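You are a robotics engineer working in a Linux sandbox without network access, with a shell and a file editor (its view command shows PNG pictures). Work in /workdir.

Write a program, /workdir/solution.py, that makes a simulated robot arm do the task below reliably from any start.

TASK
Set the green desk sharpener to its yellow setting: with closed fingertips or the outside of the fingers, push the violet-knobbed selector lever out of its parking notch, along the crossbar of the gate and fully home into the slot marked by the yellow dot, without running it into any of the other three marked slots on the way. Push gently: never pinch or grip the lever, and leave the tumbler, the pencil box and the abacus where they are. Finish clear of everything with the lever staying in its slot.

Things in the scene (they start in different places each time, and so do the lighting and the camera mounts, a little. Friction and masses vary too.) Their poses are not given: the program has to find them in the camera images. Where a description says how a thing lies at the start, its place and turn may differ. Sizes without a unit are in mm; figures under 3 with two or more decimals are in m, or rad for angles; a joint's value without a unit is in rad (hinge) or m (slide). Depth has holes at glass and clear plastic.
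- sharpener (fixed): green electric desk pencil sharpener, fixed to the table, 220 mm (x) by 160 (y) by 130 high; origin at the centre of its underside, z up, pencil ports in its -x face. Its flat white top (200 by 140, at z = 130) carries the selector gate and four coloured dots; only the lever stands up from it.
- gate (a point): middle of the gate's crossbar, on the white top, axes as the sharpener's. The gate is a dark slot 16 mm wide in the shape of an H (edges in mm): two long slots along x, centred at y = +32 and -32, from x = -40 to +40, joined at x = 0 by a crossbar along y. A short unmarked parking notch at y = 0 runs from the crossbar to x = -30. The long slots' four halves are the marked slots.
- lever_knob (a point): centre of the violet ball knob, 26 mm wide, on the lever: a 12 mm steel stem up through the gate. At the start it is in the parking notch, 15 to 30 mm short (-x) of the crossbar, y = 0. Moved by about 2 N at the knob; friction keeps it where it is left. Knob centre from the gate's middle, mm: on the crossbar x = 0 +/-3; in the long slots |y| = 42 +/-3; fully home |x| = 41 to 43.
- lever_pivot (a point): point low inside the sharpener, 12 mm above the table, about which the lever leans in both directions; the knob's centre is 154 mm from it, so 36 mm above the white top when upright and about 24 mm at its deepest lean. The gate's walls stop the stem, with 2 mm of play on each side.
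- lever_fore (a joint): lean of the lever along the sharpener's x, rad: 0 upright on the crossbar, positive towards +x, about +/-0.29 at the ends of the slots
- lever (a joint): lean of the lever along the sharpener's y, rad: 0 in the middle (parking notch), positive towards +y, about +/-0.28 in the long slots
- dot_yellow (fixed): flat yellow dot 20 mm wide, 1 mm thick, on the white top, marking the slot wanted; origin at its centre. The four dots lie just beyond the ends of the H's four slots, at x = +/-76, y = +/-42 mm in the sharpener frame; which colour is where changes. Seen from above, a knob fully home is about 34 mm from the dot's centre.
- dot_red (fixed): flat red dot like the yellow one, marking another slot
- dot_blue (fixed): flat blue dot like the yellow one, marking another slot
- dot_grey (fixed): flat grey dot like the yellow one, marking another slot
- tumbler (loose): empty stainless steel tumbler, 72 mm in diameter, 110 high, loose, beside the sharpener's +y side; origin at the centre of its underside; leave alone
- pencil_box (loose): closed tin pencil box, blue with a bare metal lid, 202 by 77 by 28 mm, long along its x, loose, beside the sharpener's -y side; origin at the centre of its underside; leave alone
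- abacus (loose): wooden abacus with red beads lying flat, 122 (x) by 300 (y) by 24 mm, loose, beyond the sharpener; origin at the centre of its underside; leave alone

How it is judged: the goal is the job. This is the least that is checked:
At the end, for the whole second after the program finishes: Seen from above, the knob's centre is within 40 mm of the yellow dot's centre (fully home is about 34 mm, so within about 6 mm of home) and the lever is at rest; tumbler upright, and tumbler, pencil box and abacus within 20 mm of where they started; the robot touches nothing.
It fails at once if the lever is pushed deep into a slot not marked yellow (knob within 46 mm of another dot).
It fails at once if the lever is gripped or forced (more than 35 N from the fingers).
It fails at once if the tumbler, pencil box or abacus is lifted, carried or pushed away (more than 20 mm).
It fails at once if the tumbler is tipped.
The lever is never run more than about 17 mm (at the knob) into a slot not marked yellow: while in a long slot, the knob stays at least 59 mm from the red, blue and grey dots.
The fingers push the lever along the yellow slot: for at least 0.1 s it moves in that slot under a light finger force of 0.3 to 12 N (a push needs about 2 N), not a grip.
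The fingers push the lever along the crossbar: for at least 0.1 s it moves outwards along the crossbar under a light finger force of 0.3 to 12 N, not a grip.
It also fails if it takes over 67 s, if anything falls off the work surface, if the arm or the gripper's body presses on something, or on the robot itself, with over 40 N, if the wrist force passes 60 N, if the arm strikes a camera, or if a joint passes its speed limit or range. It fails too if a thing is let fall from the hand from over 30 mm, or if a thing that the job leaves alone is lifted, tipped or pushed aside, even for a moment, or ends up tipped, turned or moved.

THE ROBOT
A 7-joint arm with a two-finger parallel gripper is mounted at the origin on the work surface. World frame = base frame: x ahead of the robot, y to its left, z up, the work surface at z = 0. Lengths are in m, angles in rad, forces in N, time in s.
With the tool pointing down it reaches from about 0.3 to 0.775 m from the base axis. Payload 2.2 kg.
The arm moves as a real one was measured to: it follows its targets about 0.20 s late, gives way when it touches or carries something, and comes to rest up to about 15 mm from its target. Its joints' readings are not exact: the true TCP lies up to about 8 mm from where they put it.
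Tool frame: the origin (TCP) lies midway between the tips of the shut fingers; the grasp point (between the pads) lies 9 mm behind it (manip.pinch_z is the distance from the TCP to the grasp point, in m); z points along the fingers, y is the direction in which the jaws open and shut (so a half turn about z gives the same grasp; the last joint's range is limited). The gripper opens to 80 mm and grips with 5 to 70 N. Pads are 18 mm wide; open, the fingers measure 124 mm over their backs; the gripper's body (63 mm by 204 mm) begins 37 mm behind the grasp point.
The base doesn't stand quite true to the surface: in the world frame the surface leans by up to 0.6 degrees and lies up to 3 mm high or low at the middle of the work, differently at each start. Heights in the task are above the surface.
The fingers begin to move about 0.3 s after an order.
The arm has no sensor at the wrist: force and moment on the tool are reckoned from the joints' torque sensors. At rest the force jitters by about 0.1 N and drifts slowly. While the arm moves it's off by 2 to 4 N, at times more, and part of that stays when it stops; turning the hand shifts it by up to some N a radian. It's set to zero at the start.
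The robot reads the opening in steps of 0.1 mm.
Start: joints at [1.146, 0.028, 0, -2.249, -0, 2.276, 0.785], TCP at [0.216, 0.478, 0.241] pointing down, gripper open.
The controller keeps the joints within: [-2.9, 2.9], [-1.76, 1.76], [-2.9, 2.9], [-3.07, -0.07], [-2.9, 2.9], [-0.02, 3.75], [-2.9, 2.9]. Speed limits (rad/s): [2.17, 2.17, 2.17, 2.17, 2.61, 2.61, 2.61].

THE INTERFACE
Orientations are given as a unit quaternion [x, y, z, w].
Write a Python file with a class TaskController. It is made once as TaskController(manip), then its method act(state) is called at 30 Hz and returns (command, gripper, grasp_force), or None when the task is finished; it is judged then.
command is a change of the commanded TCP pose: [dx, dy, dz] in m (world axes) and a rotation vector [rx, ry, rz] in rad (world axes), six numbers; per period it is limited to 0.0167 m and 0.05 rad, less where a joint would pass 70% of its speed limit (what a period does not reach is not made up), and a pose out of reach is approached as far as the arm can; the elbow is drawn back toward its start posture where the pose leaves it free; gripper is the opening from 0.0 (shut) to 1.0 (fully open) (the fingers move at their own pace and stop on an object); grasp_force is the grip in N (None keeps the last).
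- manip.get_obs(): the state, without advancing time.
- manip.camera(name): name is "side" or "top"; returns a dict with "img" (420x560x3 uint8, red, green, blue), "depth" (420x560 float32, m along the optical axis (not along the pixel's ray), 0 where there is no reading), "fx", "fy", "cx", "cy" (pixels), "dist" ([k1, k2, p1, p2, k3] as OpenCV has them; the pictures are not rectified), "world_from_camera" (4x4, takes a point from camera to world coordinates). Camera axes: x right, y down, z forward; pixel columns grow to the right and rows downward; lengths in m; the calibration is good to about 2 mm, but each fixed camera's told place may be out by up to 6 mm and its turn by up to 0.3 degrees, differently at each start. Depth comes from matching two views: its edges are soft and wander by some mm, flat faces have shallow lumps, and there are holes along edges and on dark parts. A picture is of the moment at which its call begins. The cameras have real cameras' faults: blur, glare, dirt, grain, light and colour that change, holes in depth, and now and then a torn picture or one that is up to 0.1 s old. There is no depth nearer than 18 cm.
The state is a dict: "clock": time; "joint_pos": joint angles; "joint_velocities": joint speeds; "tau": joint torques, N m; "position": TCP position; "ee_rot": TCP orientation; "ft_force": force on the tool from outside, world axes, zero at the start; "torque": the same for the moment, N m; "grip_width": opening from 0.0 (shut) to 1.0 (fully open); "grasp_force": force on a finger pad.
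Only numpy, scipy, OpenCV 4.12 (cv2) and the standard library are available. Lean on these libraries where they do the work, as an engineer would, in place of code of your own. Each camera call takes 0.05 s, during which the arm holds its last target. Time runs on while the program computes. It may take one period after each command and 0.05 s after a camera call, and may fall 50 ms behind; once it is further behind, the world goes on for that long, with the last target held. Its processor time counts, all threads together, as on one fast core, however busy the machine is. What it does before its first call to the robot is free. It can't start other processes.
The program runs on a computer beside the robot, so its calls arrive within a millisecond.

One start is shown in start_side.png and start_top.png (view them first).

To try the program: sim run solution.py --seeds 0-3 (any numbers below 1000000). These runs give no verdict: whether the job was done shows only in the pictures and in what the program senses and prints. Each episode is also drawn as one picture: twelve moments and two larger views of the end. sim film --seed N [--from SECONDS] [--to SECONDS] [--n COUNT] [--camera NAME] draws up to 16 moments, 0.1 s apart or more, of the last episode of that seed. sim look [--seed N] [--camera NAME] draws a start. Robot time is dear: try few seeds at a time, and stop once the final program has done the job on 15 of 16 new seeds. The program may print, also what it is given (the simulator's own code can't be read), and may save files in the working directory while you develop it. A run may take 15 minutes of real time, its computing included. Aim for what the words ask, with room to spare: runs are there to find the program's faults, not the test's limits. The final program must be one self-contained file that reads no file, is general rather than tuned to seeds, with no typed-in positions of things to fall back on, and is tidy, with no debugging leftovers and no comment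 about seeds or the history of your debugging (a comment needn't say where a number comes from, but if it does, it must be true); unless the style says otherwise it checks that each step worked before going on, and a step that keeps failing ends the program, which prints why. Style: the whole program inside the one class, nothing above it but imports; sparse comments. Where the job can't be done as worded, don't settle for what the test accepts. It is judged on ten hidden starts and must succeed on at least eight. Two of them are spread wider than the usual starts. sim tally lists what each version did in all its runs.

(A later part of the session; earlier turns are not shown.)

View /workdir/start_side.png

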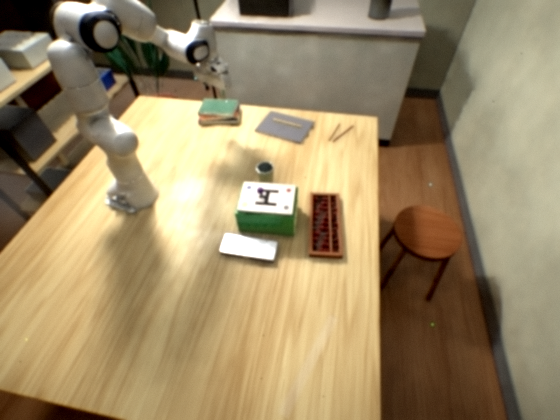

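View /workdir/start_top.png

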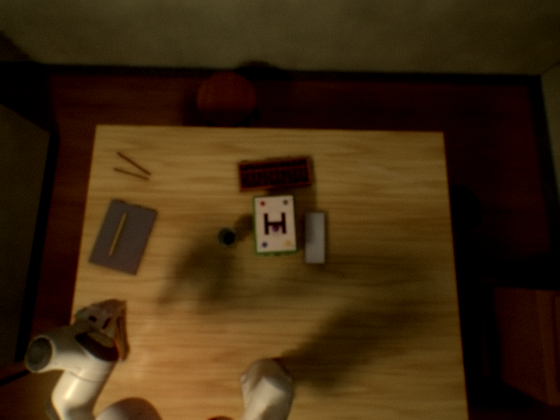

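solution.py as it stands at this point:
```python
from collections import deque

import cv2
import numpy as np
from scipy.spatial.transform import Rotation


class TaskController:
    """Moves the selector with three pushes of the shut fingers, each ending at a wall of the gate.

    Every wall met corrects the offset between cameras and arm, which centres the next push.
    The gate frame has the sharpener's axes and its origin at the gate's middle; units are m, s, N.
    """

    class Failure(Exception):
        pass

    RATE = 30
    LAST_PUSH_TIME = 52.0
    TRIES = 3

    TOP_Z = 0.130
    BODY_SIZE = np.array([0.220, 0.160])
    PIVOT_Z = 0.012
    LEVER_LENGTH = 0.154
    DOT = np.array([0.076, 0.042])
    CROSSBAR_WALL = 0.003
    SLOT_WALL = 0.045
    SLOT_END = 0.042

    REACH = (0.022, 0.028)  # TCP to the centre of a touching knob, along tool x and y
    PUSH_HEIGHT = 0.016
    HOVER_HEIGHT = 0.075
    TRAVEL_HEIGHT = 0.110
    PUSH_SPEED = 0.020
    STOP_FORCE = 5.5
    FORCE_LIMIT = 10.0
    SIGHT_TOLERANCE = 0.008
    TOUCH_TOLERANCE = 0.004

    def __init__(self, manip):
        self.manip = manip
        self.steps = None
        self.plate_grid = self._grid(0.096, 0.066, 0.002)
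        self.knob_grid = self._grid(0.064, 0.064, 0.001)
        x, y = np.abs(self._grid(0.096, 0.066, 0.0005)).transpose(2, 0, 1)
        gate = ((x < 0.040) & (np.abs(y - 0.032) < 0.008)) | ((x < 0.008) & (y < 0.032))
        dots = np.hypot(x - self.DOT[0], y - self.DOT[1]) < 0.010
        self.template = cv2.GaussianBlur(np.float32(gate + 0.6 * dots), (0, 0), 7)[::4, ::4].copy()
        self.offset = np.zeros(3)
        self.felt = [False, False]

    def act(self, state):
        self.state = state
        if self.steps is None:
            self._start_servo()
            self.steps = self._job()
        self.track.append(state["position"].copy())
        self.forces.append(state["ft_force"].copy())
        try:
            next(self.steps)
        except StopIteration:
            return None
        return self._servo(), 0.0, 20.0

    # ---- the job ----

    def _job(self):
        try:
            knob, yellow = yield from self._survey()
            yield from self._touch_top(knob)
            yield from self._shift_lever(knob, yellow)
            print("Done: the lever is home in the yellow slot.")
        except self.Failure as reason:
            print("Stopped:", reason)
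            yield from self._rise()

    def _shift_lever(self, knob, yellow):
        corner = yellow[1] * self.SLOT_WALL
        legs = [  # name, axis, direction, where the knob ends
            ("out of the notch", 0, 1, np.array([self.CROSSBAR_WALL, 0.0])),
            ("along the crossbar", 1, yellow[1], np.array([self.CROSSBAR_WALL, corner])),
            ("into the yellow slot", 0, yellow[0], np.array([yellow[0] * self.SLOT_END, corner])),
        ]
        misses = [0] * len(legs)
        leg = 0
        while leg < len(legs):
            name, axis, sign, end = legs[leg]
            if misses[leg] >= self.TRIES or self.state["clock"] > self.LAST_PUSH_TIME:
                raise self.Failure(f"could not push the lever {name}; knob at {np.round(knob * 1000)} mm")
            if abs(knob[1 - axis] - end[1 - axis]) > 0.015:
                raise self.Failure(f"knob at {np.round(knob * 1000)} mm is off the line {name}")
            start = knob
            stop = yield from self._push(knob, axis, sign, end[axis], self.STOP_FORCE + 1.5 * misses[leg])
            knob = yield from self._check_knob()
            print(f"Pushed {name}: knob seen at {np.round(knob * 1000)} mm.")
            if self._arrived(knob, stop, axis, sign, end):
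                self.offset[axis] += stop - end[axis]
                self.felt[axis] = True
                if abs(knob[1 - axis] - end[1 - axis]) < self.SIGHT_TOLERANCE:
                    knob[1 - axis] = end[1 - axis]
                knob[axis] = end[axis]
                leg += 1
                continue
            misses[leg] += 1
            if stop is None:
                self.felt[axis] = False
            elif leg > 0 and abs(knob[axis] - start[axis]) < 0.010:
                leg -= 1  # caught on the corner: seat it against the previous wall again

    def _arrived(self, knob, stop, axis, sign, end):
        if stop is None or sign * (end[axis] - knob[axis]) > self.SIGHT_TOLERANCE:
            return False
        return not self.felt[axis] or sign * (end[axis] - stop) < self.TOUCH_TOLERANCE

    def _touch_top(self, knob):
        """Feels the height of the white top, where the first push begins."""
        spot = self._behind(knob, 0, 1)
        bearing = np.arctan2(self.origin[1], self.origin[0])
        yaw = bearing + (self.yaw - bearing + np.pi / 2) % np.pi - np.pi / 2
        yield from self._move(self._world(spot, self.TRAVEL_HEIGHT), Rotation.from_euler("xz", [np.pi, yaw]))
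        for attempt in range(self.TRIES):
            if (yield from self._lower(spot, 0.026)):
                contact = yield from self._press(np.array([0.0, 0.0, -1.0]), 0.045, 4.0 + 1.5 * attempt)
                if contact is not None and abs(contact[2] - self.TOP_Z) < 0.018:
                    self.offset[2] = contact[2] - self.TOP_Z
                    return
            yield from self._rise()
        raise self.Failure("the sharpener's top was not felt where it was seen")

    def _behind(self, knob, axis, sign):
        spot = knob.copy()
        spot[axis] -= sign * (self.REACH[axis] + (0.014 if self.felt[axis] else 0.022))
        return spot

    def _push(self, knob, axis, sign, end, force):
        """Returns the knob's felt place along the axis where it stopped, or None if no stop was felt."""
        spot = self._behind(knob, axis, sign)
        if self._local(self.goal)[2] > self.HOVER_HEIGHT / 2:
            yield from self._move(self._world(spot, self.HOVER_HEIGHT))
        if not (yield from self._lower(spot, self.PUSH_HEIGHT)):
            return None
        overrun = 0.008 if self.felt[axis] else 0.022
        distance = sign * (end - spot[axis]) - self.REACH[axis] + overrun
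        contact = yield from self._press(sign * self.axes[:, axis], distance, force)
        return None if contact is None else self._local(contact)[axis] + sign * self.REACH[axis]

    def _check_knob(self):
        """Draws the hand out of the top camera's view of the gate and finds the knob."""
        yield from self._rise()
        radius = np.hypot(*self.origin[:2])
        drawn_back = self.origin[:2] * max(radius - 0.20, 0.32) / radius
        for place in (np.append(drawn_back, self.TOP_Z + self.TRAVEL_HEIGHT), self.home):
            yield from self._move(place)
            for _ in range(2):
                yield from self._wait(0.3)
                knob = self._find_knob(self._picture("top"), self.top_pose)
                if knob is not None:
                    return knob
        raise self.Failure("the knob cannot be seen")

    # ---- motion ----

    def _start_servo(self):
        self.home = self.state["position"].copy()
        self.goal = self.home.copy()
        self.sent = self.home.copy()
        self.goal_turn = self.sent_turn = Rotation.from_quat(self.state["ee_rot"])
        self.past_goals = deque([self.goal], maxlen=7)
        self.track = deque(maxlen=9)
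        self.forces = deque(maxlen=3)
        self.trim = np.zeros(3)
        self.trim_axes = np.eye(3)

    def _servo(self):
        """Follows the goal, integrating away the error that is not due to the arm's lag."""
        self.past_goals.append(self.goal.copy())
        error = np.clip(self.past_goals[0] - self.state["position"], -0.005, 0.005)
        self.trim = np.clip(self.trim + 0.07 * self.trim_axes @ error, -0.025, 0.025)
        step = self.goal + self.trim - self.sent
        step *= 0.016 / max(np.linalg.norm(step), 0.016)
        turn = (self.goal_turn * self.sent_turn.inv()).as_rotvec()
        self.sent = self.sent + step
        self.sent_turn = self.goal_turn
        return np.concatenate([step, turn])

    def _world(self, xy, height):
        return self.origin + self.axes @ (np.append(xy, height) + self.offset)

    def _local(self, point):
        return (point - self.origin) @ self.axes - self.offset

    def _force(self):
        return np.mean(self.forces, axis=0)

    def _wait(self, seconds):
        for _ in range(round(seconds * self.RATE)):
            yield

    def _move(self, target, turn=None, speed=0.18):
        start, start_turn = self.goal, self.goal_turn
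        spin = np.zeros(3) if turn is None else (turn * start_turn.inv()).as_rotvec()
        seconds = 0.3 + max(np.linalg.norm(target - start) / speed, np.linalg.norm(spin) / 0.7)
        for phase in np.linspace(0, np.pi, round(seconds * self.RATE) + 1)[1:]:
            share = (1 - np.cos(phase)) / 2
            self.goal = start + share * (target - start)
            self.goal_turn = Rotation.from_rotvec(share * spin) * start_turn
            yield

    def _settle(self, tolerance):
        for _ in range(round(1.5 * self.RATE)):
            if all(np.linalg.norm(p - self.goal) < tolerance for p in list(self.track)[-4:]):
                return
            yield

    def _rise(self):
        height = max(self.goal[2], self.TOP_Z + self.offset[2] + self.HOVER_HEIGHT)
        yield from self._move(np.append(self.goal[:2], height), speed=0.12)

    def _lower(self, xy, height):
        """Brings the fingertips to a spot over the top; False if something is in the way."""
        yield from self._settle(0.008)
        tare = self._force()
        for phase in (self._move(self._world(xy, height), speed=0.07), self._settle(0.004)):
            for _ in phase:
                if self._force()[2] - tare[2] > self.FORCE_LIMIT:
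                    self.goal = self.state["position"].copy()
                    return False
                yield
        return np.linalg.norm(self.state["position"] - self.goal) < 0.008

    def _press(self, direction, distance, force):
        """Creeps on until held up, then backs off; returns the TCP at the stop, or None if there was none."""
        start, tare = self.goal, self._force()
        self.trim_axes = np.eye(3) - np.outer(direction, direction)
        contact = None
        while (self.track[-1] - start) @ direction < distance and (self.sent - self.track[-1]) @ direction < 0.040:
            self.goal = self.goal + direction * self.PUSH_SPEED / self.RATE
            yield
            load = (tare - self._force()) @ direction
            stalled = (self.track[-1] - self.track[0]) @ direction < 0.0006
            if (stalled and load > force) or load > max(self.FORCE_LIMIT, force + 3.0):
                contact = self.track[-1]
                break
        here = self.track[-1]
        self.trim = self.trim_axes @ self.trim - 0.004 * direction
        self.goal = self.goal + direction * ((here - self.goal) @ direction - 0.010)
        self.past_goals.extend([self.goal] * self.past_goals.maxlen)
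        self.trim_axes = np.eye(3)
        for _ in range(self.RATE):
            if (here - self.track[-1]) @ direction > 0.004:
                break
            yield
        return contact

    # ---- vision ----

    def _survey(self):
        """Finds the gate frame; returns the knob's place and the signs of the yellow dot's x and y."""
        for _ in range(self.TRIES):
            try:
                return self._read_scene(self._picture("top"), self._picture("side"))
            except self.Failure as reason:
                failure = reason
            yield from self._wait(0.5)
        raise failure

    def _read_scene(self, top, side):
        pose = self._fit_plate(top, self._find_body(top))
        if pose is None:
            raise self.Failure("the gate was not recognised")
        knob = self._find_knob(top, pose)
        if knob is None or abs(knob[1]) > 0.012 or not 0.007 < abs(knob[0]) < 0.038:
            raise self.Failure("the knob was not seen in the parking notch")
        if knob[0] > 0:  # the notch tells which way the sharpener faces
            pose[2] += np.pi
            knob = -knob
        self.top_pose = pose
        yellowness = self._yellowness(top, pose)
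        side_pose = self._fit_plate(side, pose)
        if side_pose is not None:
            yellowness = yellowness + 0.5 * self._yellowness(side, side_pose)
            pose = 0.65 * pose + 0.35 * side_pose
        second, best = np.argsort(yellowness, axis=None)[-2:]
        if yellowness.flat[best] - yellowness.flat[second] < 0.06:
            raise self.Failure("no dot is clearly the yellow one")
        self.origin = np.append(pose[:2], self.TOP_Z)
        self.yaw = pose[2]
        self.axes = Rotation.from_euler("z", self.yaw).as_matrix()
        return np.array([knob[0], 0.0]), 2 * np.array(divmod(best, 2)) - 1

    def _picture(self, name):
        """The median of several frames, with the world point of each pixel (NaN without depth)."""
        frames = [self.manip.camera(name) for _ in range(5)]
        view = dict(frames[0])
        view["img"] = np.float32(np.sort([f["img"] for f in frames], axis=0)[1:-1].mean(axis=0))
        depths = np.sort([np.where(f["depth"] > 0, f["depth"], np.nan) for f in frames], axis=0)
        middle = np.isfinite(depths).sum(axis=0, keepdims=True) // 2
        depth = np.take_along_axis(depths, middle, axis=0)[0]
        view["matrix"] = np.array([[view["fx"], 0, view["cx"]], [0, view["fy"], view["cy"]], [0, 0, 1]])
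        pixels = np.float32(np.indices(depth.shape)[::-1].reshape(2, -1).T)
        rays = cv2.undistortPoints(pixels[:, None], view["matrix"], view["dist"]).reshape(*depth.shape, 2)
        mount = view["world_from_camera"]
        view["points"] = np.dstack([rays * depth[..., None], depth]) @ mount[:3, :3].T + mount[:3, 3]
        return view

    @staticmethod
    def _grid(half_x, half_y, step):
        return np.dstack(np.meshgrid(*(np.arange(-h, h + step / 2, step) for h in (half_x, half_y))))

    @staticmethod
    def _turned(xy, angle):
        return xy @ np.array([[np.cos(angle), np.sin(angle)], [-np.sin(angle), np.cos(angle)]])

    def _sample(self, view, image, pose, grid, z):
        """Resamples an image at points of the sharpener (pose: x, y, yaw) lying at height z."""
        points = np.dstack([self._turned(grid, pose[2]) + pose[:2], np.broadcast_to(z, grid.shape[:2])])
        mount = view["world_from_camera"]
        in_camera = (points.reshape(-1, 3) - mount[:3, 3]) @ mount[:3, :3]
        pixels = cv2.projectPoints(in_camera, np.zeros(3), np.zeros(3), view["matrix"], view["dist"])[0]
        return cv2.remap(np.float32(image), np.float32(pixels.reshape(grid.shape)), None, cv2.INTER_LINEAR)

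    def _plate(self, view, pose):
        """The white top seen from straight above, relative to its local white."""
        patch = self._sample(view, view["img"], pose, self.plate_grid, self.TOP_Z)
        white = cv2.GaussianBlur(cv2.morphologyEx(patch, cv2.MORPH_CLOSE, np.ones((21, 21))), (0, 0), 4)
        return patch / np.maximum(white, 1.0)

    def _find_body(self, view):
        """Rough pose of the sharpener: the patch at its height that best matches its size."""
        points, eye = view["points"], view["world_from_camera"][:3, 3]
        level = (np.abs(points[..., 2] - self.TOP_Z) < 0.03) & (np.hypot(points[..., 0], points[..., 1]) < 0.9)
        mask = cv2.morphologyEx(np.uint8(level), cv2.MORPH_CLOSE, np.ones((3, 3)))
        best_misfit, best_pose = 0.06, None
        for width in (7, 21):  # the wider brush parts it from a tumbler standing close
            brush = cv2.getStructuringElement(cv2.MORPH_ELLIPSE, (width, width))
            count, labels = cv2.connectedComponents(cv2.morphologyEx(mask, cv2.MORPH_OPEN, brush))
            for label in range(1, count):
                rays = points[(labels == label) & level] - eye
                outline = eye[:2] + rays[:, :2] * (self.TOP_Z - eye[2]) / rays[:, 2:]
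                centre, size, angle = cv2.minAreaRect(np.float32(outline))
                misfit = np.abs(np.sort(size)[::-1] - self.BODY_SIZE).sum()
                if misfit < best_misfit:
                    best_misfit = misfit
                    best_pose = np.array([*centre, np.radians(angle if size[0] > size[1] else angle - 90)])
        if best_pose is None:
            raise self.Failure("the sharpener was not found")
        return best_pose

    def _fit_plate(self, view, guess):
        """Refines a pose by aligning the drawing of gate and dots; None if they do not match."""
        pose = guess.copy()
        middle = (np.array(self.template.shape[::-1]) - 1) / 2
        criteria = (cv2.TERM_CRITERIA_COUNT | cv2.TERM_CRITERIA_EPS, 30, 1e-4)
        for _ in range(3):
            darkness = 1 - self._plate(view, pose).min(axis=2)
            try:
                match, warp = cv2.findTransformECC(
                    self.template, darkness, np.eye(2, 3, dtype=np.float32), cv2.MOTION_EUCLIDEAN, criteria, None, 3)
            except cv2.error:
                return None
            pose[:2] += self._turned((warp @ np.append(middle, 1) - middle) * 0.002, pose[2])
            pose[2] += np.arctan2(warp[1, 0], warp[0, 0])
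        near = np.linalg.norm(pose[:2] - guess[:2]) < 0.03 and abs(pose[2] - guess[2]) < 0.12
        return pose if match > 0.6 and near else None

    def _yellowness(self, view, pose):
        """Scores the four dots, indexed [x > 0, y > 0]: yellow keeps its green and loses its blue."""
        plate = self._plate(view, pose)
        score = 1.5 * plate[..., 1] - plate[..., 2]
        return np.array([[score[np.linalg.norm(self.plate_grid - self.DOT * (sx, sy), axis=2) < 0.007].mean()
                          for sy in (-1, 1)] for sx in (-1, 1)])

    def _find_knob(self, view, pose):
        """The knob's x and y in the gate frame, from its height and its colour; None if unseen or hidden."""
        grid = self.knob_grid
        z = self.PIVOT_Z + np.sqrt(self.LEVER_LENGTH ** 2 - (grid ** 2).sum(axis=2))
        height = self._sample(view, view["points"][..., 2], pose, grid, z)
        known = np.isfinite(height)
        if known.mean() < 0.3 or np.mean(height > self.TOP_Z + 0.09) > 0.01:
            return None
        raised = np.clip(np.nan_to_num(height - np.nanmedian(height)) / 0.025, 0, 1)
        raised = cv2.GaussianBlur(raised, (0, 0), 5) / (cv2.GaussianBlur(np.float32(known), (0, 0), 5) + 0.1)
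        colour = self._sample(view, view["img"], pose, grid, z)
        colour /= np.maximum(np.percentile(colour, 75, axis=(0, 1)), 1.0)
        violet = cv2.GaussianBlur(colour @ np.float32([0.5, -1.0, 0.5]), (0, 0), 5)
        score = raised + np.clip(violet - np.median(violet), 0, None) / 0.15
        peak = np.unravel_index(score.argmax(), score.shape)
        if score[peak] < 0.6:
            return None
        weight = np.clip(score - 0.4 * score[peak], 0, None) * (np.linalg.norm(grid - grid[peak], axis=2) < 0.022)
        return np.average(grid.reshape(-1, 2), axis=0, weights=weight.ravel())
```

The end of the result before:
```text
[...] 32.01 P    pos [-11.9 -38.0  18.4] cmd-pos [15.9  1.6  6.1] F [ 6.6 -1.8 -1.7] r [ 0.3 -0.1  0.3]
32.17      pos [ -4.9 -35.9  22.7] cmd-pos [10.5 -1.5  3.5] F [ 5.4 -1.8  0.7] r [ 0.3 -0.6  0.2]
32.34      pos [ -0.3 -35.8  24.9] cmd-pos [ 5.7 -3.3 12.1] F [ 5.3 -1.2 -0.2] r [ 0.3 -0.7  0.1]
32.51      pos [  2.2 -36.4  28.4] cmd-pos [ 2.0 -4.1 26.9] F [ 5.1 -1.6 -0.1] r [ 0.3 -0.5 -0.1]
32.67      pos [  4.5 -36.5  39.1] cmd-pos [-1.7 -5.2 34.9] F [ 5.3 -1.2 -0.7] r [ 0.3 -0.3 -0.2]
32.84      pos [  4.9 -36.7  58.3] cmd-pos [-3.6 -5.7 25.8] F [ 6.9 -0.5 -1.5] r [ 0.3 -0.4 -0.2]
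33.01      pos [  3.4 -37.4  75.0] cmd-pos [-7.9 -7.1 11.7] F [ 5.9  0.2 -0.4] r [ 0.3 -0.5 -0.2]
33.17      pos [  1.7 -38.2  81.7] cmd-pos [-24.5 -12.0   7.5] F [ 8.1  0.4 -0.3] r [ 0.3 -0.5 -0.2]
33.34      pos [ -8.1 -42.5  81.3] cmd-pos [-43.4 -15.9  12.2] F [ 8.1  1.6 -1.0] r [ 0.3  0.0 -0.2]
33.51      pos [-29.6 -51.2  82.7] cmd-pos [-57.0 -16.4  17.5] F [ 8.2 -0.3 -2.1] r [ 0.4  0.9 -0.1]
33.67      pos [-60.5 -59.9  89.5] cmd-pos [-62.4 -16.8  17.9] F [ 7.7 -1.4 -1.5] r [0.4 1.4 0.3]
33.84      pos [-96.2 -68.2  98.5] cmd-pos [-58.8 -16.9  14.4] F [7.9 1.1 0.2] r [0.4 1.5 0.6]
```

```bash
cd /workdir; python3 - <<'E'
s=open('solution.py').read()
s=s.replace("SLOT_WALL = 0.045","SLOT_WALL = 0.043")
s=s.replace("    PUSH_SPEED = 0.020\n","    PUSH_SPEED = 0.020\n    TOUCH_SPEED = 0.013\n")
s=s.replace("contact = yield from self._press(np.array([0.0, 0.0, -1.0]), 0.045, 4.0 + 1.5 * attempt)","contact = yield from self._press(-self.axes[:, 2], 0.045, self.TOUCH_SPEED, 4.0 + 1.5 * attempt)")
s=s.replace("distance, force)\n        return None if","distance, self.PUSH_SPEED, force)\n        return None if")
s=s.replace("def _press(self, direction, distance, force)","def _press(self, direction, distance, speed, force)").replace("direction * self.PUSH_SPEED / self.RATE","direction * speed / self.RATE")
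s=s.replace("    CROSSBAR_WALL = 0.003\n","    CROSSBAR_WALL = 0.003  # the knob's centre with the stem against each wall\n")
open('solution.py','w').write(s)
d=open('devtail.py').read().replace("dist,f)","dist,v,f)");open('devtail.py','w').write(d)
E
cat > f1.py <<'E'

B2=TaskController
class TaskController(B2):
    n=0
    def _press(s,d,dist,v,f):
        s.n+=1
        if s.n==2:   # false stop about 6 mm short of the crossbar wall (offset known from the earlier run)
            dist=(0.0004+0.003-0.022-0.0075)-s._local(s.goal)[0]
            yield from super()._press(d,dist,v,f)
            p=max((l[1]['position'] for l in s.log[-40:]),key=lambda p:p@d);print('INJECT',s._local(p));return p
        return (yield from super()._press(d,dist,v,f))
E
cat > f2.py <<'E'

B2=TaskController
class TaskController(B2):
    n=0
    def _read_scene(s,a,b):
        r=super()._read_scene(a,b);s.origin=s.origin+s.axes@[0.0,-0.010,0];return r
    def _press(s,d,dist,v,f):
        s.n+=1
        if s.n==4:
            yield from super()._press(d,dist-0.018,v,f)
            p=max((l[1]['position'] for l in s.log[-40:]),key=lambda p:p@d);print('INJECT',s._local(p));return p
        return (yield from super()._press(d,dist,v,f))
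E
cat solution.py devtail.py f1.py > dev1.py; cat solution.py devtail.py f2.py > dev2.py; sim run dev1.py --seeds 2; sim run dev2.py --seeds 4
```

```text
seed 2: ran (51.59 s, 0.14 s of it while the program computed)
  peaks (forces smoothed over 0.04 s; joint_speed as a share of its limit): {'wrist_N': 7.26, 'joint_speed': 0.38}
  printed:
      press t 5.1-7.5 e0 [ 0.1  0.6 -0.2] at [-63.7   0.    3.1] F med 1.2 max 7.7 z [ 3. 26.]
      press t 8.0-10.7 e0 [ 2.5  1.3 -0.7] at None F med 0.0 max 2.9 z [13. 20.]
    INJECT [-0.02438951 -0.00089519  0.01578819]
    Pushed out of the notch: knob seen at [-3.  1.] mm.
      press t 16.9-19.4 e0 [-2.1 -1.2 -0.9] at [ 4.1 21.4 16.7] F med 1.5 max 8.3 z [13. 17.]
    Pushed along the crossbar: knob seen at [-2. -7.] mm.
      press t 25.1-27.5 e0 [ 1.   0.8 -1.1] at [-11.8  -6.4  16. ] F med 0.4 max 8.6 z [13. 17.]
    Pushed out of the notch: knob seen at [ 4. -7.] mm.
      press t 33.7-38.1 e0 [-2.  -1.3 -0.8] at [  1.6 -16.1  14.9] F med 2.6 max 8.5 z [13. 16.]
    Pushed along the crossbar: knob seen at [  4. -42.] mm.
      press t 43.8-47.4 e0 [ 1.6 -0.6 -2.1] at [ 18.6 -42.5  13.8] F med 2.9 max 8.0 z [13. 17.]
    Pushed into the yellow slot: knob seen at [ 44. -41.] mm.
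    Done: the lever is home in the yellow slot.
    offset [ 0.4 -1.1  3.1] pose [0.521 0.045 0.13 ] -15
seed 2 drawn, picture: /workdir/pics/film_47_2.png
1 run
seed 4: ran (42.56 s, 0.12 s of it while the program computed)
  peaks (forces smoothed over 0.04 s; joint_speed as a share of its limit): {'wrist_N': 8.81, 'joint_speed': 0.35}
  printed:
      press t 5.4-7.5 e0 [ 0.1  0.4 -0.2] at [-68.3   0.2   7.1] F med 0.5 max 7.7 z [ 7. 26.]
      press t 8.1-12.0 e0 [2.1 2.4 0. ] at [-10.6  -1.7  15.8] F med 1.0 max 8.6 z [15. 20.]
    Pushed out of the notch: knob seen at [4. 1.] mm.
      press t 17.8-21.5 e0 [-0.1  1.3 -1.1] at [ 2.4  0.7 15.3] F med 1.3 max 6.7 z [12. 16.]
    Pushed along the crossbar: knob seen at [  5. -41.] mm.
      press t 27.3-30.2 e0 [ 1.3  0.2 -1. ] at None F med 1.2 max 3.2 z [13. 18.]
    INJECT [ 0.01182448 -0.04228919  0.01519942]
    Pushed into the yellow slot: knob seen at [ 34. -41.] mm.
      press t 36.0-38.4 e0 [ 0.8 -0.8 -1.8] at [ 21.2 -40.9  15.3] F med -0.0 max 8.0 z [13. 17.]
    Pushed into the yellow slot: knob seen at [ 42. -41.] mm.
    Done: the lever is home in the yellow slot.
    offset [ 9.6 15.7  7.1] pose [ 0.571 -0.022  0.13 ] -38
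seed 4 drawn, picture: /workdir/pics/film_48_4.png
1 run
```

```bash
cd /workdir; sed -i 's/abs(knob\[axis\] - start\[axis\]) < 0.010/abs(knob[axis] - start[axis]) < 0.015/' solution.py; awk 'length>120' solution.py; sim run solution.py --seeds 1000-1007
```

```text
seed 1000: ran (37.08 s)
  peaks (forces smoothed over 0.04 s; joint_speed as a share of its limit): {'wrist_N': 8.82, 'joint_speed': 0.37}
  printed:
    Pushed out of the notch: knob seen at [4. 0.] mm.
    Pushed along the crossbar: knob seen at [ 1. 43.] mm.
    Pushed into the yellow slot: knob seen at [-41.  41.] mm.
    Done: the lever is home in the yellow slot.
seed 1001: ran (36.88 s, 0.07 s of it while the program computed)
  peaks (forces smoothed over 0.04 s; joint_speed as a share of its limit): {'wrist_N': 8.33, 'joint_speed': 0.38}
  printed:
    Pushed out of the notch: knob seen at [ 2. -1.] mm.
    Pushed along the crossbar: knob seen at [ 4. 41.] mm.
    Pushed into the yellow slot: knob seen at [42. 41.] mm.
    Done: the lever is home in the yellow slot.
seed 1002: ran (36.54 s, 0.06 s of it while the program computed)
  peaks (forces smoothed over 0.04 s; joint_speed as a share of its limit): {'wrist_N': 8.08, 'joint_speed': 0.35}
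  printed:
    Pushed out of the notch: knob seen at [ 5. -0.] mm.
    Pushed along the crossbar: knob seen at [ 3. 42.] mm.
    Pushed into the yellow slot: knob seen at [-39.  42.] mm.
    Done: the lever is home in the yellow slot.
seed 1003: ran (35.61 s, 0.06 s of it while the program computed)
  peaks (forces smoothed over 0.04 s; joint_speed as a share of its limit): {'wrist_N': 7.19, 'joint_speed': 0.37}
  printed:
    Pushed out of the notch: knob seen at [9. 2.] mm.
    Pushed along the crossbar: knob seen at [ 4. 48.] mm.
    Pushed into the yellow slot: knob seen at [44. 46.] mm.
    Done: the lever is home in the yellow slot.
seed 1004: ran (36.45 s, 0.07 s of it while the program computed)
  peaks (forces smoothed over 0.04 s; joint_speed as a share of its limit): {'wrist_N': 8.46, 'joint_speed': 0.35}
  printed:
    Pushed out of the notch: knob seen at [ 5. -0.] mm.
    Pushed along the crossbar: knob seen at [  4. -41.] mm.
    Pushed into the yellow slot: knob seen at [-39. -41.] mm.
    Done: the lever is home in the yellow slot.
seed 1005: ran (36.44 s, 0.12 s of it while the program computed)
  peaks (forces smoothed over 0.04 s; joint_speed as a share of its limit): {'wrist_N': 7.28, 'joint_speed': 0.38}
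  printed:
    Pushed out of the notch: knob seen at [5. 1.] mm.
    Pushed along the crossbar: knob seen at [ 4. 42.] mm.
    Pushed into the yellow slot: knob seen at [42. 42.] mm.
    Done: the lever is home in the yellow slot.
seed 1006: ran (35.95 s, 0.07 s of it while the program computed)
  peaks (forces smoothed over 0.04 s; joint_speed as a share of its limit): {'wrist_N': 7.81, 'joint_speed': 0.38}
  printed:
    Pushed out of the notch: knob seen at [3. 1.] mm.
    Pushed along the crossbar: knob seen at [ 4. 41.] mm.
    Pushed into the yellow slot: knob seen at [42. 41.] mm.
    Done: the lever is home in the yellow slot.
seed 1007: ran (36.37 s, 0.12 s of it while the program computed)
  peaks (forces smoothed over 0.04 s; joint_speed as a share of its limit): {'wrist_N': 7.71, 'joint_speed': 0.36}
  printed:
    Pushed out of the notch: knob seen at [3. 2.] mm.
    Pushed along the crossbar: knob seen at [ 3. 42.] mm.
    Pushed into the yellow slot: knob seen at [42. 43.] mm.
    Done: the lever is home in the yellow slot.
seed 1000 drawn, picture: /workdir/pics/film_56_1000.png
seed 1001 drawn, picture: /workdir/pics/film_56_1001.png
seed 1002 drawn, picture: /workdir/pics/film_56_1002.png
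seed 1003 drawn, picture: /workdir/pics/film_56_1003.png
seed 1004 drawn, picture: /workdir/pics/film_56_1004.png
seed 1005 drawn, picture: /workdir/pics/film_56_1005.png
seed 1006 drawn, picture: /workdir/pics/film_56_1006.png
seed 1007 drawn, picture: /workdir/pics/film_56_1007.png
8 run
```

```bash
cd /workdir; sim run solution.py --seeds 1008-1015 | grep -v drawn; python3 - <<'E'
import cv2,glob,numpy as np
t=[]
for s in range(1000,1016):
    a=cv2.imread(glob.glob('pics/film_*_%d.png'%s)[0])[675:,:600]
    c=cv2.resize(a[140:330,190:400],None,fx=2.3,fy=2.3,interpolation=cv2.INTER_CUBIC);cv2.putText(c,str(s),(5,22),0,.8,(0,0,0),2);t.append(c)
cv2.imwrite('z.png',np.vstack([np.hstack(t[i:i+4]) for i in range(0,16,4)]))
E
```

View /workdir/z.png

```text
seed 1008: ran (35.72 s, 0.17 s of it while the program computed)
  peaks (forces smoothed over 0.04 s; joint_speed as a share of its limit): {'wrist_N': 8.53, 'joint_speed': 0.35}
  printed:
    Pushed out of the notch: knob seen at [4. 0.] mm.
    Pushed along the crossbar: knob seen at [ 4. 41.] mm.
    Pushed into the yellow slot: knob seen at [42. 40.] mm.
    Done: the lever is home in the yellow slot.
seed 1009: ran (36.78 s, 0.12 s of it while the program computed)
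  peaks (forces smoothed over 0.04 s; joint_speed as a share of its limit): {'wrist_N': 8.89, 'joint_speed': 0.35}
  printed:
    Pushed out of the notch: knob seen at [6. 1.] mm.
    Pushed along the crossbar: knob seen at [ 5. 44.] mm.
    Pushed into the yellow slot: knob seen at [-40.  42.] mm.
    Done: the lever is home in the yellow slot.
seed 1010: ran (36.38 s, 0.06 s of it while the program computed)
  peaks (forces smoothed over 0.04 s; joint_speed as a share of its limit): {'wrist_N': 8.87, 'joint_speed': 0.35}
  printed:
    Pushed out of the notch: knob seen at [9. 0.] mm.
    Pushed along the crossbar: knob seen at [  9. -44.] mm.
    Pushed into the yellow slot: knob seen at [ 47. -41.] mm.
    Done: the lever is home in the yellow slot.
seed 1011: ran (36.54 s, 0.16 s of it while the program computed)
  peaks (forces smoothed over 0.04 s; joint_speed as a share of its limit): {'wrist_N': 8.26, 'joint_speed': 0.35}
  printed:
    Pushed out of the notch: knob seen at [3. 0.] mm.
    Pushed along the crossbar: knob seen at [  4. -42.] mm.
    Pushed into the yellow slot: knob seen at [-41. -43.] mm.
    Done: the lever is home in the yellow slot.
seed 1012: ran (34.71 s, 0.06 s of it while the program computed)
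  peaks (forces smoothed over 0.04 s; joint_speed as a share of its limit): {'wrist_N': 8.44, 'joint_speed': 0.35}
  printed:
    Pushed out of the notch: knob seen at [4. 1.] mm.
    Pushed along the crossbar: knob seen at [ 5. 42.] mm.
    Pushed into the yellow slot: knob seen at [43. 41.] mm.
    Done: the lever is home in the yellow slot.
seed 1013: ran (37.43 s, 0.12 s of it while the program computed)
  peaks (forces smoothed over 0.04 s; joint_speed as a share of its limit): {'wrist_N': 8.27, 'joint_speed': 0.38}
  printed:
    Pushed out of the notch: knob seen at [ 4. -0.] mm.
    Pushed along the crossbar: knob seen at [ 4. 42.] mm.
    Pushed into the yellow slot: knob seen at [-41.  41.] mm.
    Done: the lever is home in the yellow slot.
seed 1014: ran (36.54 s, 0.06 s of it while the program computed)
  peaks (forces smoothed over 0.04 s; joint_speed as a share of its limit): {'wrist_N': 8.32, 'joint_speed': 0.36}
  printed:
    Pushed out of the notch: knob seen at [4. 0.] mm.
    Pushed along the crossbar: knob seen at [ 2. 42.] mm.
    Pushed into the yellow slot: knob seen at [-40.  42.] mm.
    Done: the lever is home in the yellow slot.
seed 1015: ran (36.17 s, 0.05 s of it while the program computed)
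  peaks (forces smoothed over 0.04 s; joint_speed as a share of its limit): {'wrist_N': 7.47, 'joint_speed': 0.35}
  printed:
    Pushed out of the notch: knob seen at [3. 1.] mm.
    Pushed along the crossbar: knob seen at [ 2. 42.] mm.
    Pushed into the yellow slot: knob seen at [42. 42.] mm.
    Done: the lever is home in the yellow slot.
8 run
```

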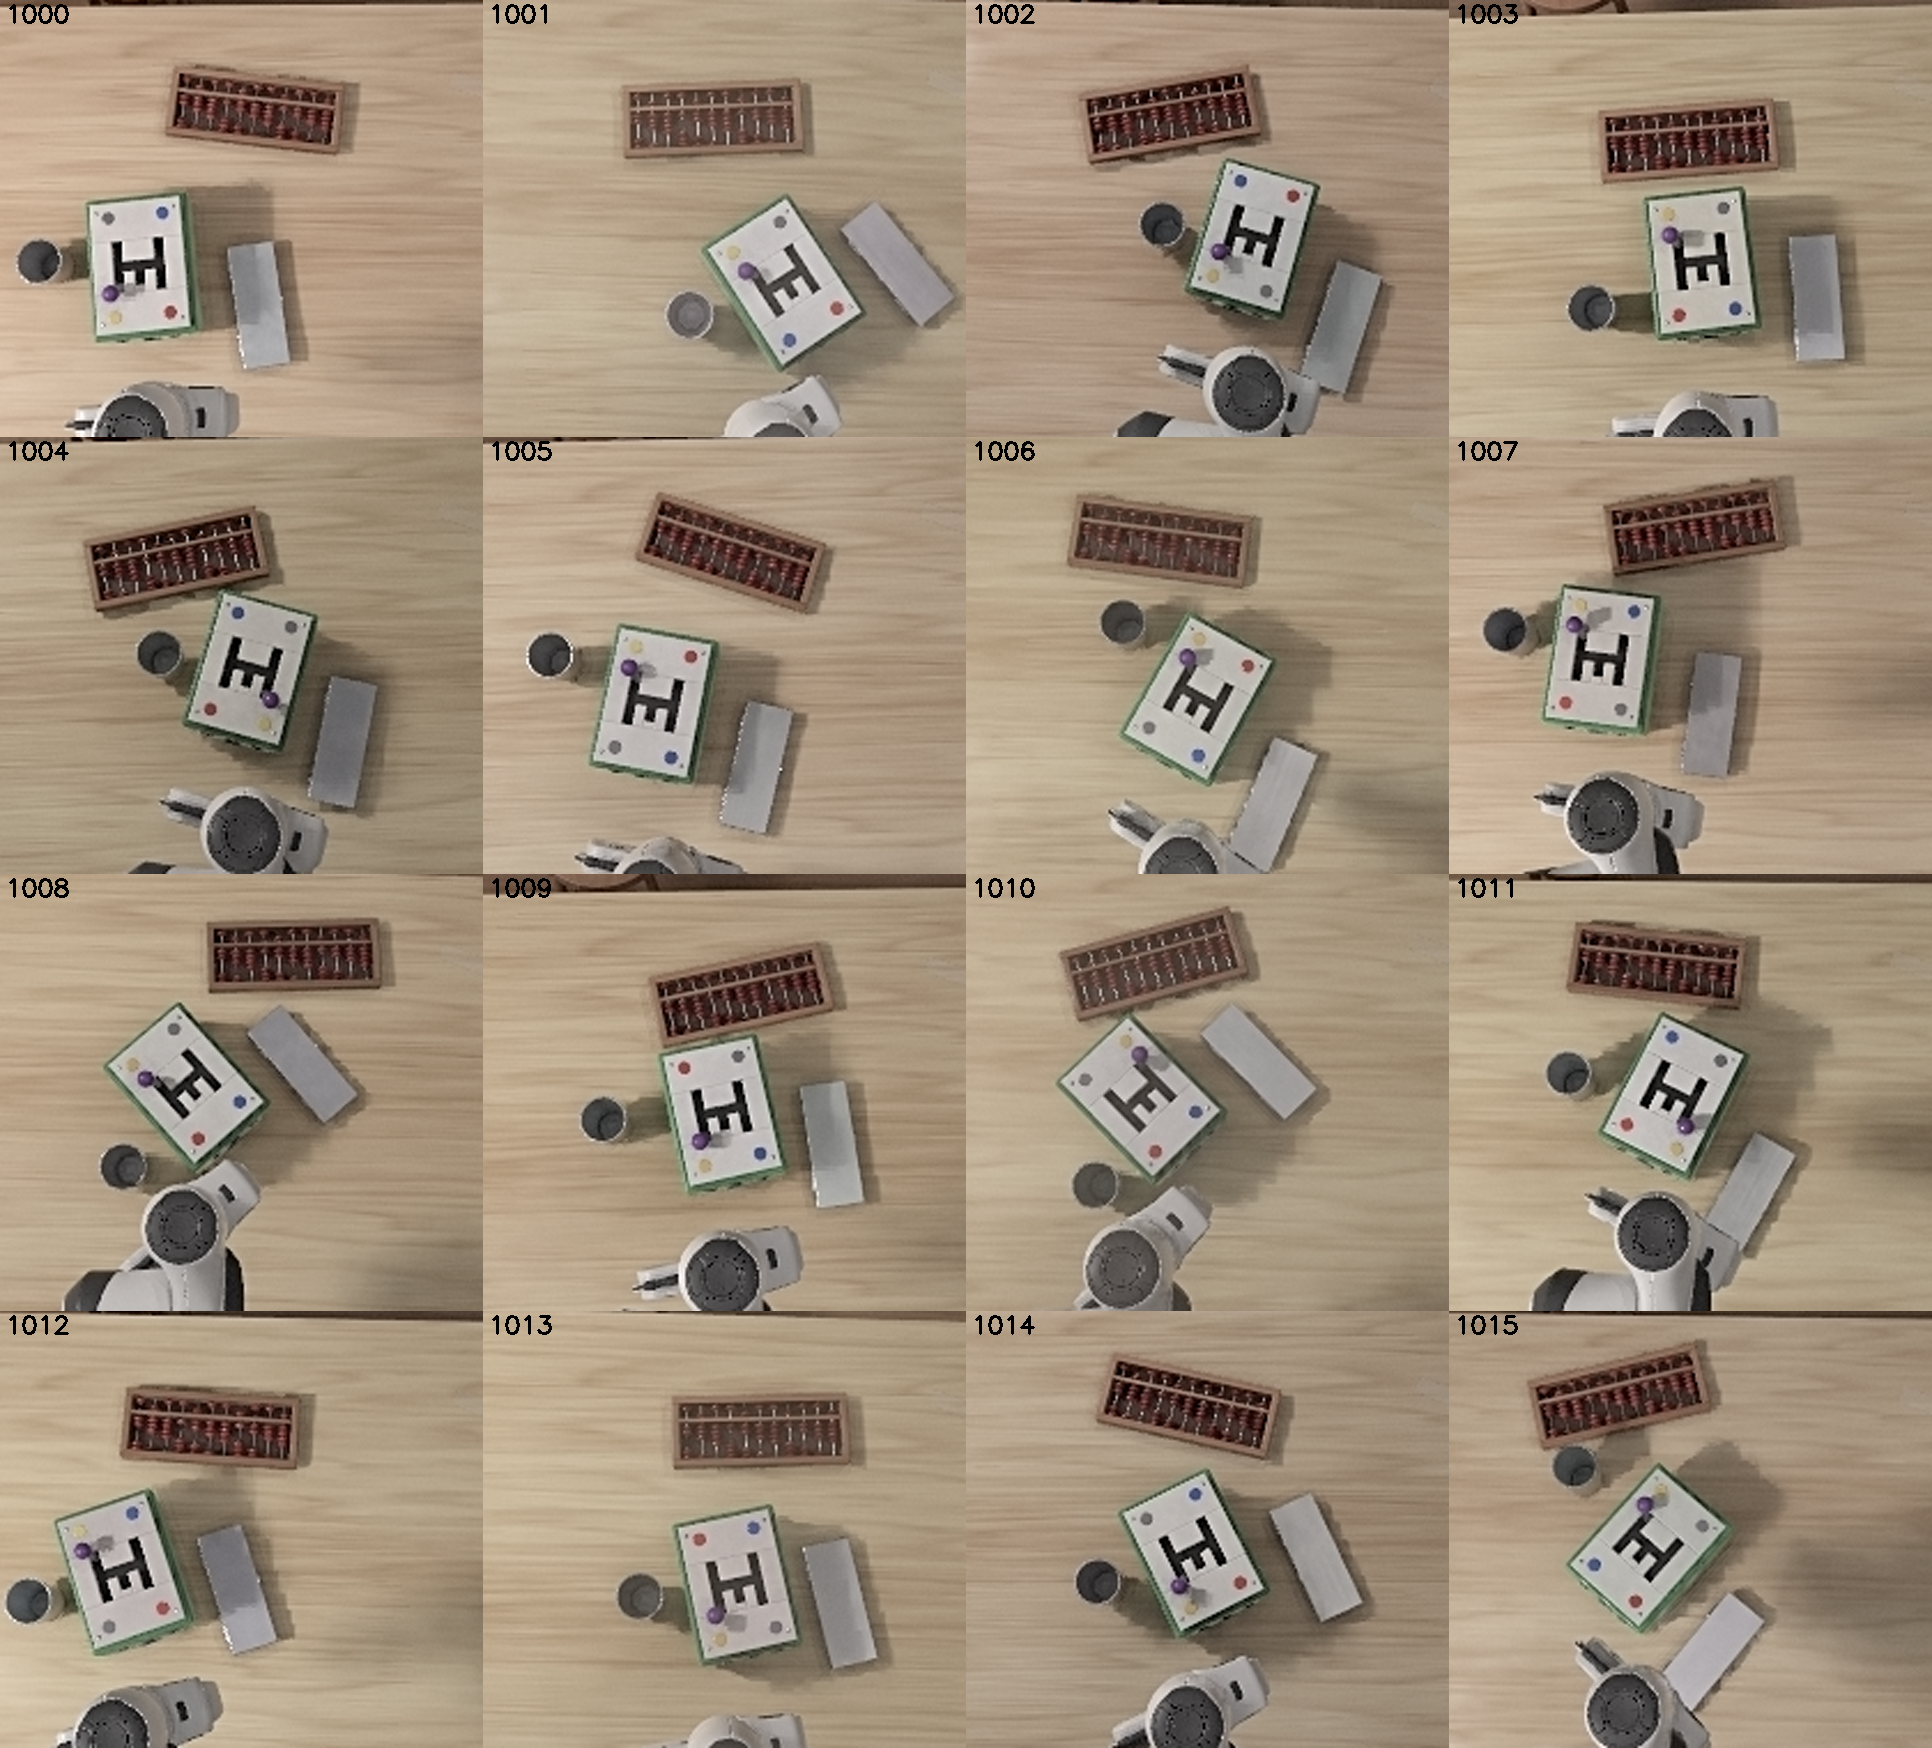

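```bash
cd /workdir; sim tally solution.py; sed -n 1,150p solution.py; rm -rf dev*.py f1.py f2.py exp*.py grab.py per.py pl.py t.py v.py v2.py z.png data logs __pycache__; ls
```

```text
version 1, grab.py: 8 runs, on seeds 0-7; peak wrist force 0 N, highest fall 0 mm, largest shift of a thing to be left alone 0 mm
version 2, exp.py: 1 runs, on seeds 0; peak wrist force 11 N, highest fall 0 mm, largest shift of a thing to be left alone 0 mm
version 3, exp2.py: 1 runs, on seeds 1; peak wrist force 9 N, highest fall 0 mm, largest shift of a thing to be left alone 0 mm
version 4, grab.py: 32 runs, on seeds 100-131; peak wrist force 0 N, highest fall 0 mm, largest shift of a thing to be left alone 0 mm
version 5, dev.py: 4 runs, on seeds 2-5; peak wrist force 12 N, highest fall 0 mm, largest shift of a thing to be left alone 0 mm
version 6, dev1.py: 1 runs, on seeds 2; peak wrist force 7 N, highest fall 0 mm, largest shift of a thing to be left alone 0 mm
version 7, dev2.py: 1 runs, on seeds 4; peak wrist force 9 N, highest fall 0 mm, largest shift of a thing to be left alone 0 mm
version 8, solution.py as it stands: 16 runs, on seeds 1000-1015; peak wrist force 9 N, highest fall 0 mm, largest shift of a thing to be left alone 0 mm
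from collections import deque

import cv2
import numpy as np
from scipy.spatial.transform import Rotation


class TaskController:
    """Moves the selector with three pushes of the shut fingers, each ending at a wall of the gate.

    Every wall met corrects the offset between cameras and arm, which centres the next push.
    The gate frame has the sharpener's axes and its origin at the gate's middle; units are m, s, N.
    """

    class Failure(Exception):
        pass

    RATE = 30
    LAST_PUSH_TIME = 52.0
    TRIES = 3

    TOP_Z = 0.130
    BODY_SIZE = np.array([0.220, 0.160])
    PIVOT_Z = 0.012
    LEVER_LENGTH = 0.154
    DOT = np.array([0.076, 0.042])
    CROSSBAR_WALL = 0.003  # the knob's centre with the stem against each wall
    SLOT_WALL = 0.043
    SLOT_END = 0.042

    REACH = (0.022, 0.028)  # TCP to the centre of a touching knob, along tool x and y
    PUSH_HEIGHT = 0.016
    HOVER_HEIGHT = 0.075
    TRAVEL_HEIGHT = 0.110
    PUSH_SPEED = 0.020
    TOUCH_SPEED = 0.013
    STOP_FORCE = 5.5
    FORCE_LIMIT = 10.0
    SIGHT_TOLERANCE = 0.008
    TOUCH_TOLERANCE = 0.004

    def __init__(self, manip):
        self.manip = manip
        self.steps = None
        self.plate_grid = self._grid(0.096, 0.066, 0.002)
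        self.knob_grid = self._grid(0.064, 0.064, 0.001)
        x, y = np.abs(self._grid(0.096, 0.066, 0.0005)).transpose(2, 0, 1)
        gate = ((x < 0.040) & (np.abs(y - 0.032) < 0.008)) | ((x < 0.008) & (y < 0.032))
        dots = np.hypot(x - self.DOT[0], y - self.DOT[1]) < 0.010
        self.template = cv2.GaussianBlur(np.float32(gate + 0.6 * dots), (0, 0), 7)[::4, ::4].copy()
        self.offset = np.zeros(3)
        self.felt = [False, False]

    def act(self, state):
        self.state = state
        if self.steps is None:
            self._start_servo()
            self.steps = self._job()
        self.track.append(state["position"].copy())
        self.forces.append(state["ft_force"].copy())
        try:
            next(self.steps)
        except StopIteration:
            return None
        return self._servo(), 0.0, 20.0

    # ---- the job ----

    def _job(self):
        try:
            knob, yellow = yield from self._survey()
            yield from self._touch_top(knob)
            yield from self._shift_lever(knob, yellow)
            print("Done: the lever is home in the yellow slot.")
        except self.Failure as reason:
            print("Stopped:", reason)
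            yield from self._rise()

    def _shift_lever(self, knob, yellow):
        corner = yellow[1] * self.SLOT_WALL
        legs = [  # name, axis, direction, where the knob ends
            ("out of the notch", 0, 1, np.array([self.CROSSBAR_WALL, 0.0])),
            ("along the crossbar", 1, yellow[1], np.array([self.CROSSBAR_WALL, corner])),
            ("into the yellow slot", 0, yellow[0], np.array([yellow[0] * self.SLOT_END, corner])),
        ]
        misses = [0] * len(legs)
        leg = 0
        while leg < len(legs):
            name, axis, sign, end = legs[leg]
            if misses[leg] >= self.TRIES or self.state["clock"] > self.LAST_PUSH_TIME:
                raise self.Failure(f"could not push the lever {name}; knob at {np.round(knob * 1000)} mm")
            if abs(knob[1 - axis] - end[1 - axis]) > 0.015:
                raise self.Failure(f"knob at {np.round(knob * 1000)} mm is off the line {name}")
            start = knob
            stop = yield from self._push(knob, axis, sign, end[axis], self.STOP_FORCE + 1.5 * misses[leg])
            knob = yield from self._check_knob()
            print(f"Pushed {name}: knob seen at {np.round(knob * 1000)} mm.")
            if self._arrived(knob, stop, axis, sign, end):
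                self.offset[axis] += stop - end[axis]
                self.felt[axis] = True
                if abs(knob[1 - axis] - end[1 - axis]) < self.SIGHT_TOLERANCE:
                    knob[1 - axis] = end[1 - axis]
                knob[axis] = end[axis]
                leg += 1
                continue
            misses[leg] += 1
            if stop is None:
                self.felt[axis] = False
            elif leg > 0 and abs(knob[axis] - start[axis]) < 0.015:
                leg -= 1  # caught on the corner: seat it against the previous wall again

    def _arrived(self, knob, stop, axis, sign, end):
        if stop is None or sign * (end[axis] - knob[axis]) > self.SIGHT_TOLERANCE:
            return False
        return not self.felt[axis] or sign * (end[axis] - stop) < self.TOUCH_TOLERANCE

    def _touch_top(self, knob):
        """Feels the height of the white top, where the first push begins."""
        spot = self._behind(knob, 0, 1)
        bearing = np.arctan2(self.origin[1], self.origin[0])
        yaw = bearing + (self.yaw - bearing + np.pi / 2) % np.pi - np.pi / 2
        yield from self._move(self._world(spot, self.TRAVEL_HEIGHT), Rotation.from_euler("xz", [np.pi, yaw]))
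        for attempt in range(self.TRIES):
            if (yield from self._lower(spot, 0.026)):
                contact = yield from self._press(-self.axes[:, 2], 0.045, self.TOUCH_SPEED, 4.0 + 1.5 * attempt)
                if contact is not None and abs(contact[2] - self.TOP_Z) < 0.018:
                    self.offset[2] = contact[2] - self.TOP_Z
                    return
            yield from self._rise()
        raise self.Failure("the sharpener's top was not felt where it was seen")

    def _behind(self, knob, axis, sign):
        spot = knob.copy()
        spot[axis] -= sign * (self.REACH[axis] + (0.014 if self.felt[axis] else 0.022))
        return spot

    def _push(self, knob, axis, sign, end, force):
        """Returns the knob's felt place along the axis where it stopped, or None if no stop was felt."""
        spot = self._behind(knob, axis, sign)
        if self._local(self.goal)[2] > self.HOVER_HEIGHT / 2:
            yield from self._move(self._world(spot, self.HOVER_HEIGHT))
        if not (yield from self._lower(spot, self.PUSH_HEIGHT)):
            return None
        overrun = 0.008 if self.felt[axis] else 0.022
        distance = sign * (end - spot[axis]) - self.REACH[axis] + overrun
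        contact = yield from self._press(sign * self.axes[:, axis], distance, self.PUSH_SPEED, force)
        return None if contact is None else self._local(contact)[axis] + sign * self.REACH[axis]

    def _check_knob(self):
        """Draws the hand out of the top camera's view of the gate and finds the knob."""
pics
solution.py
start_side.png
start_top.png
```

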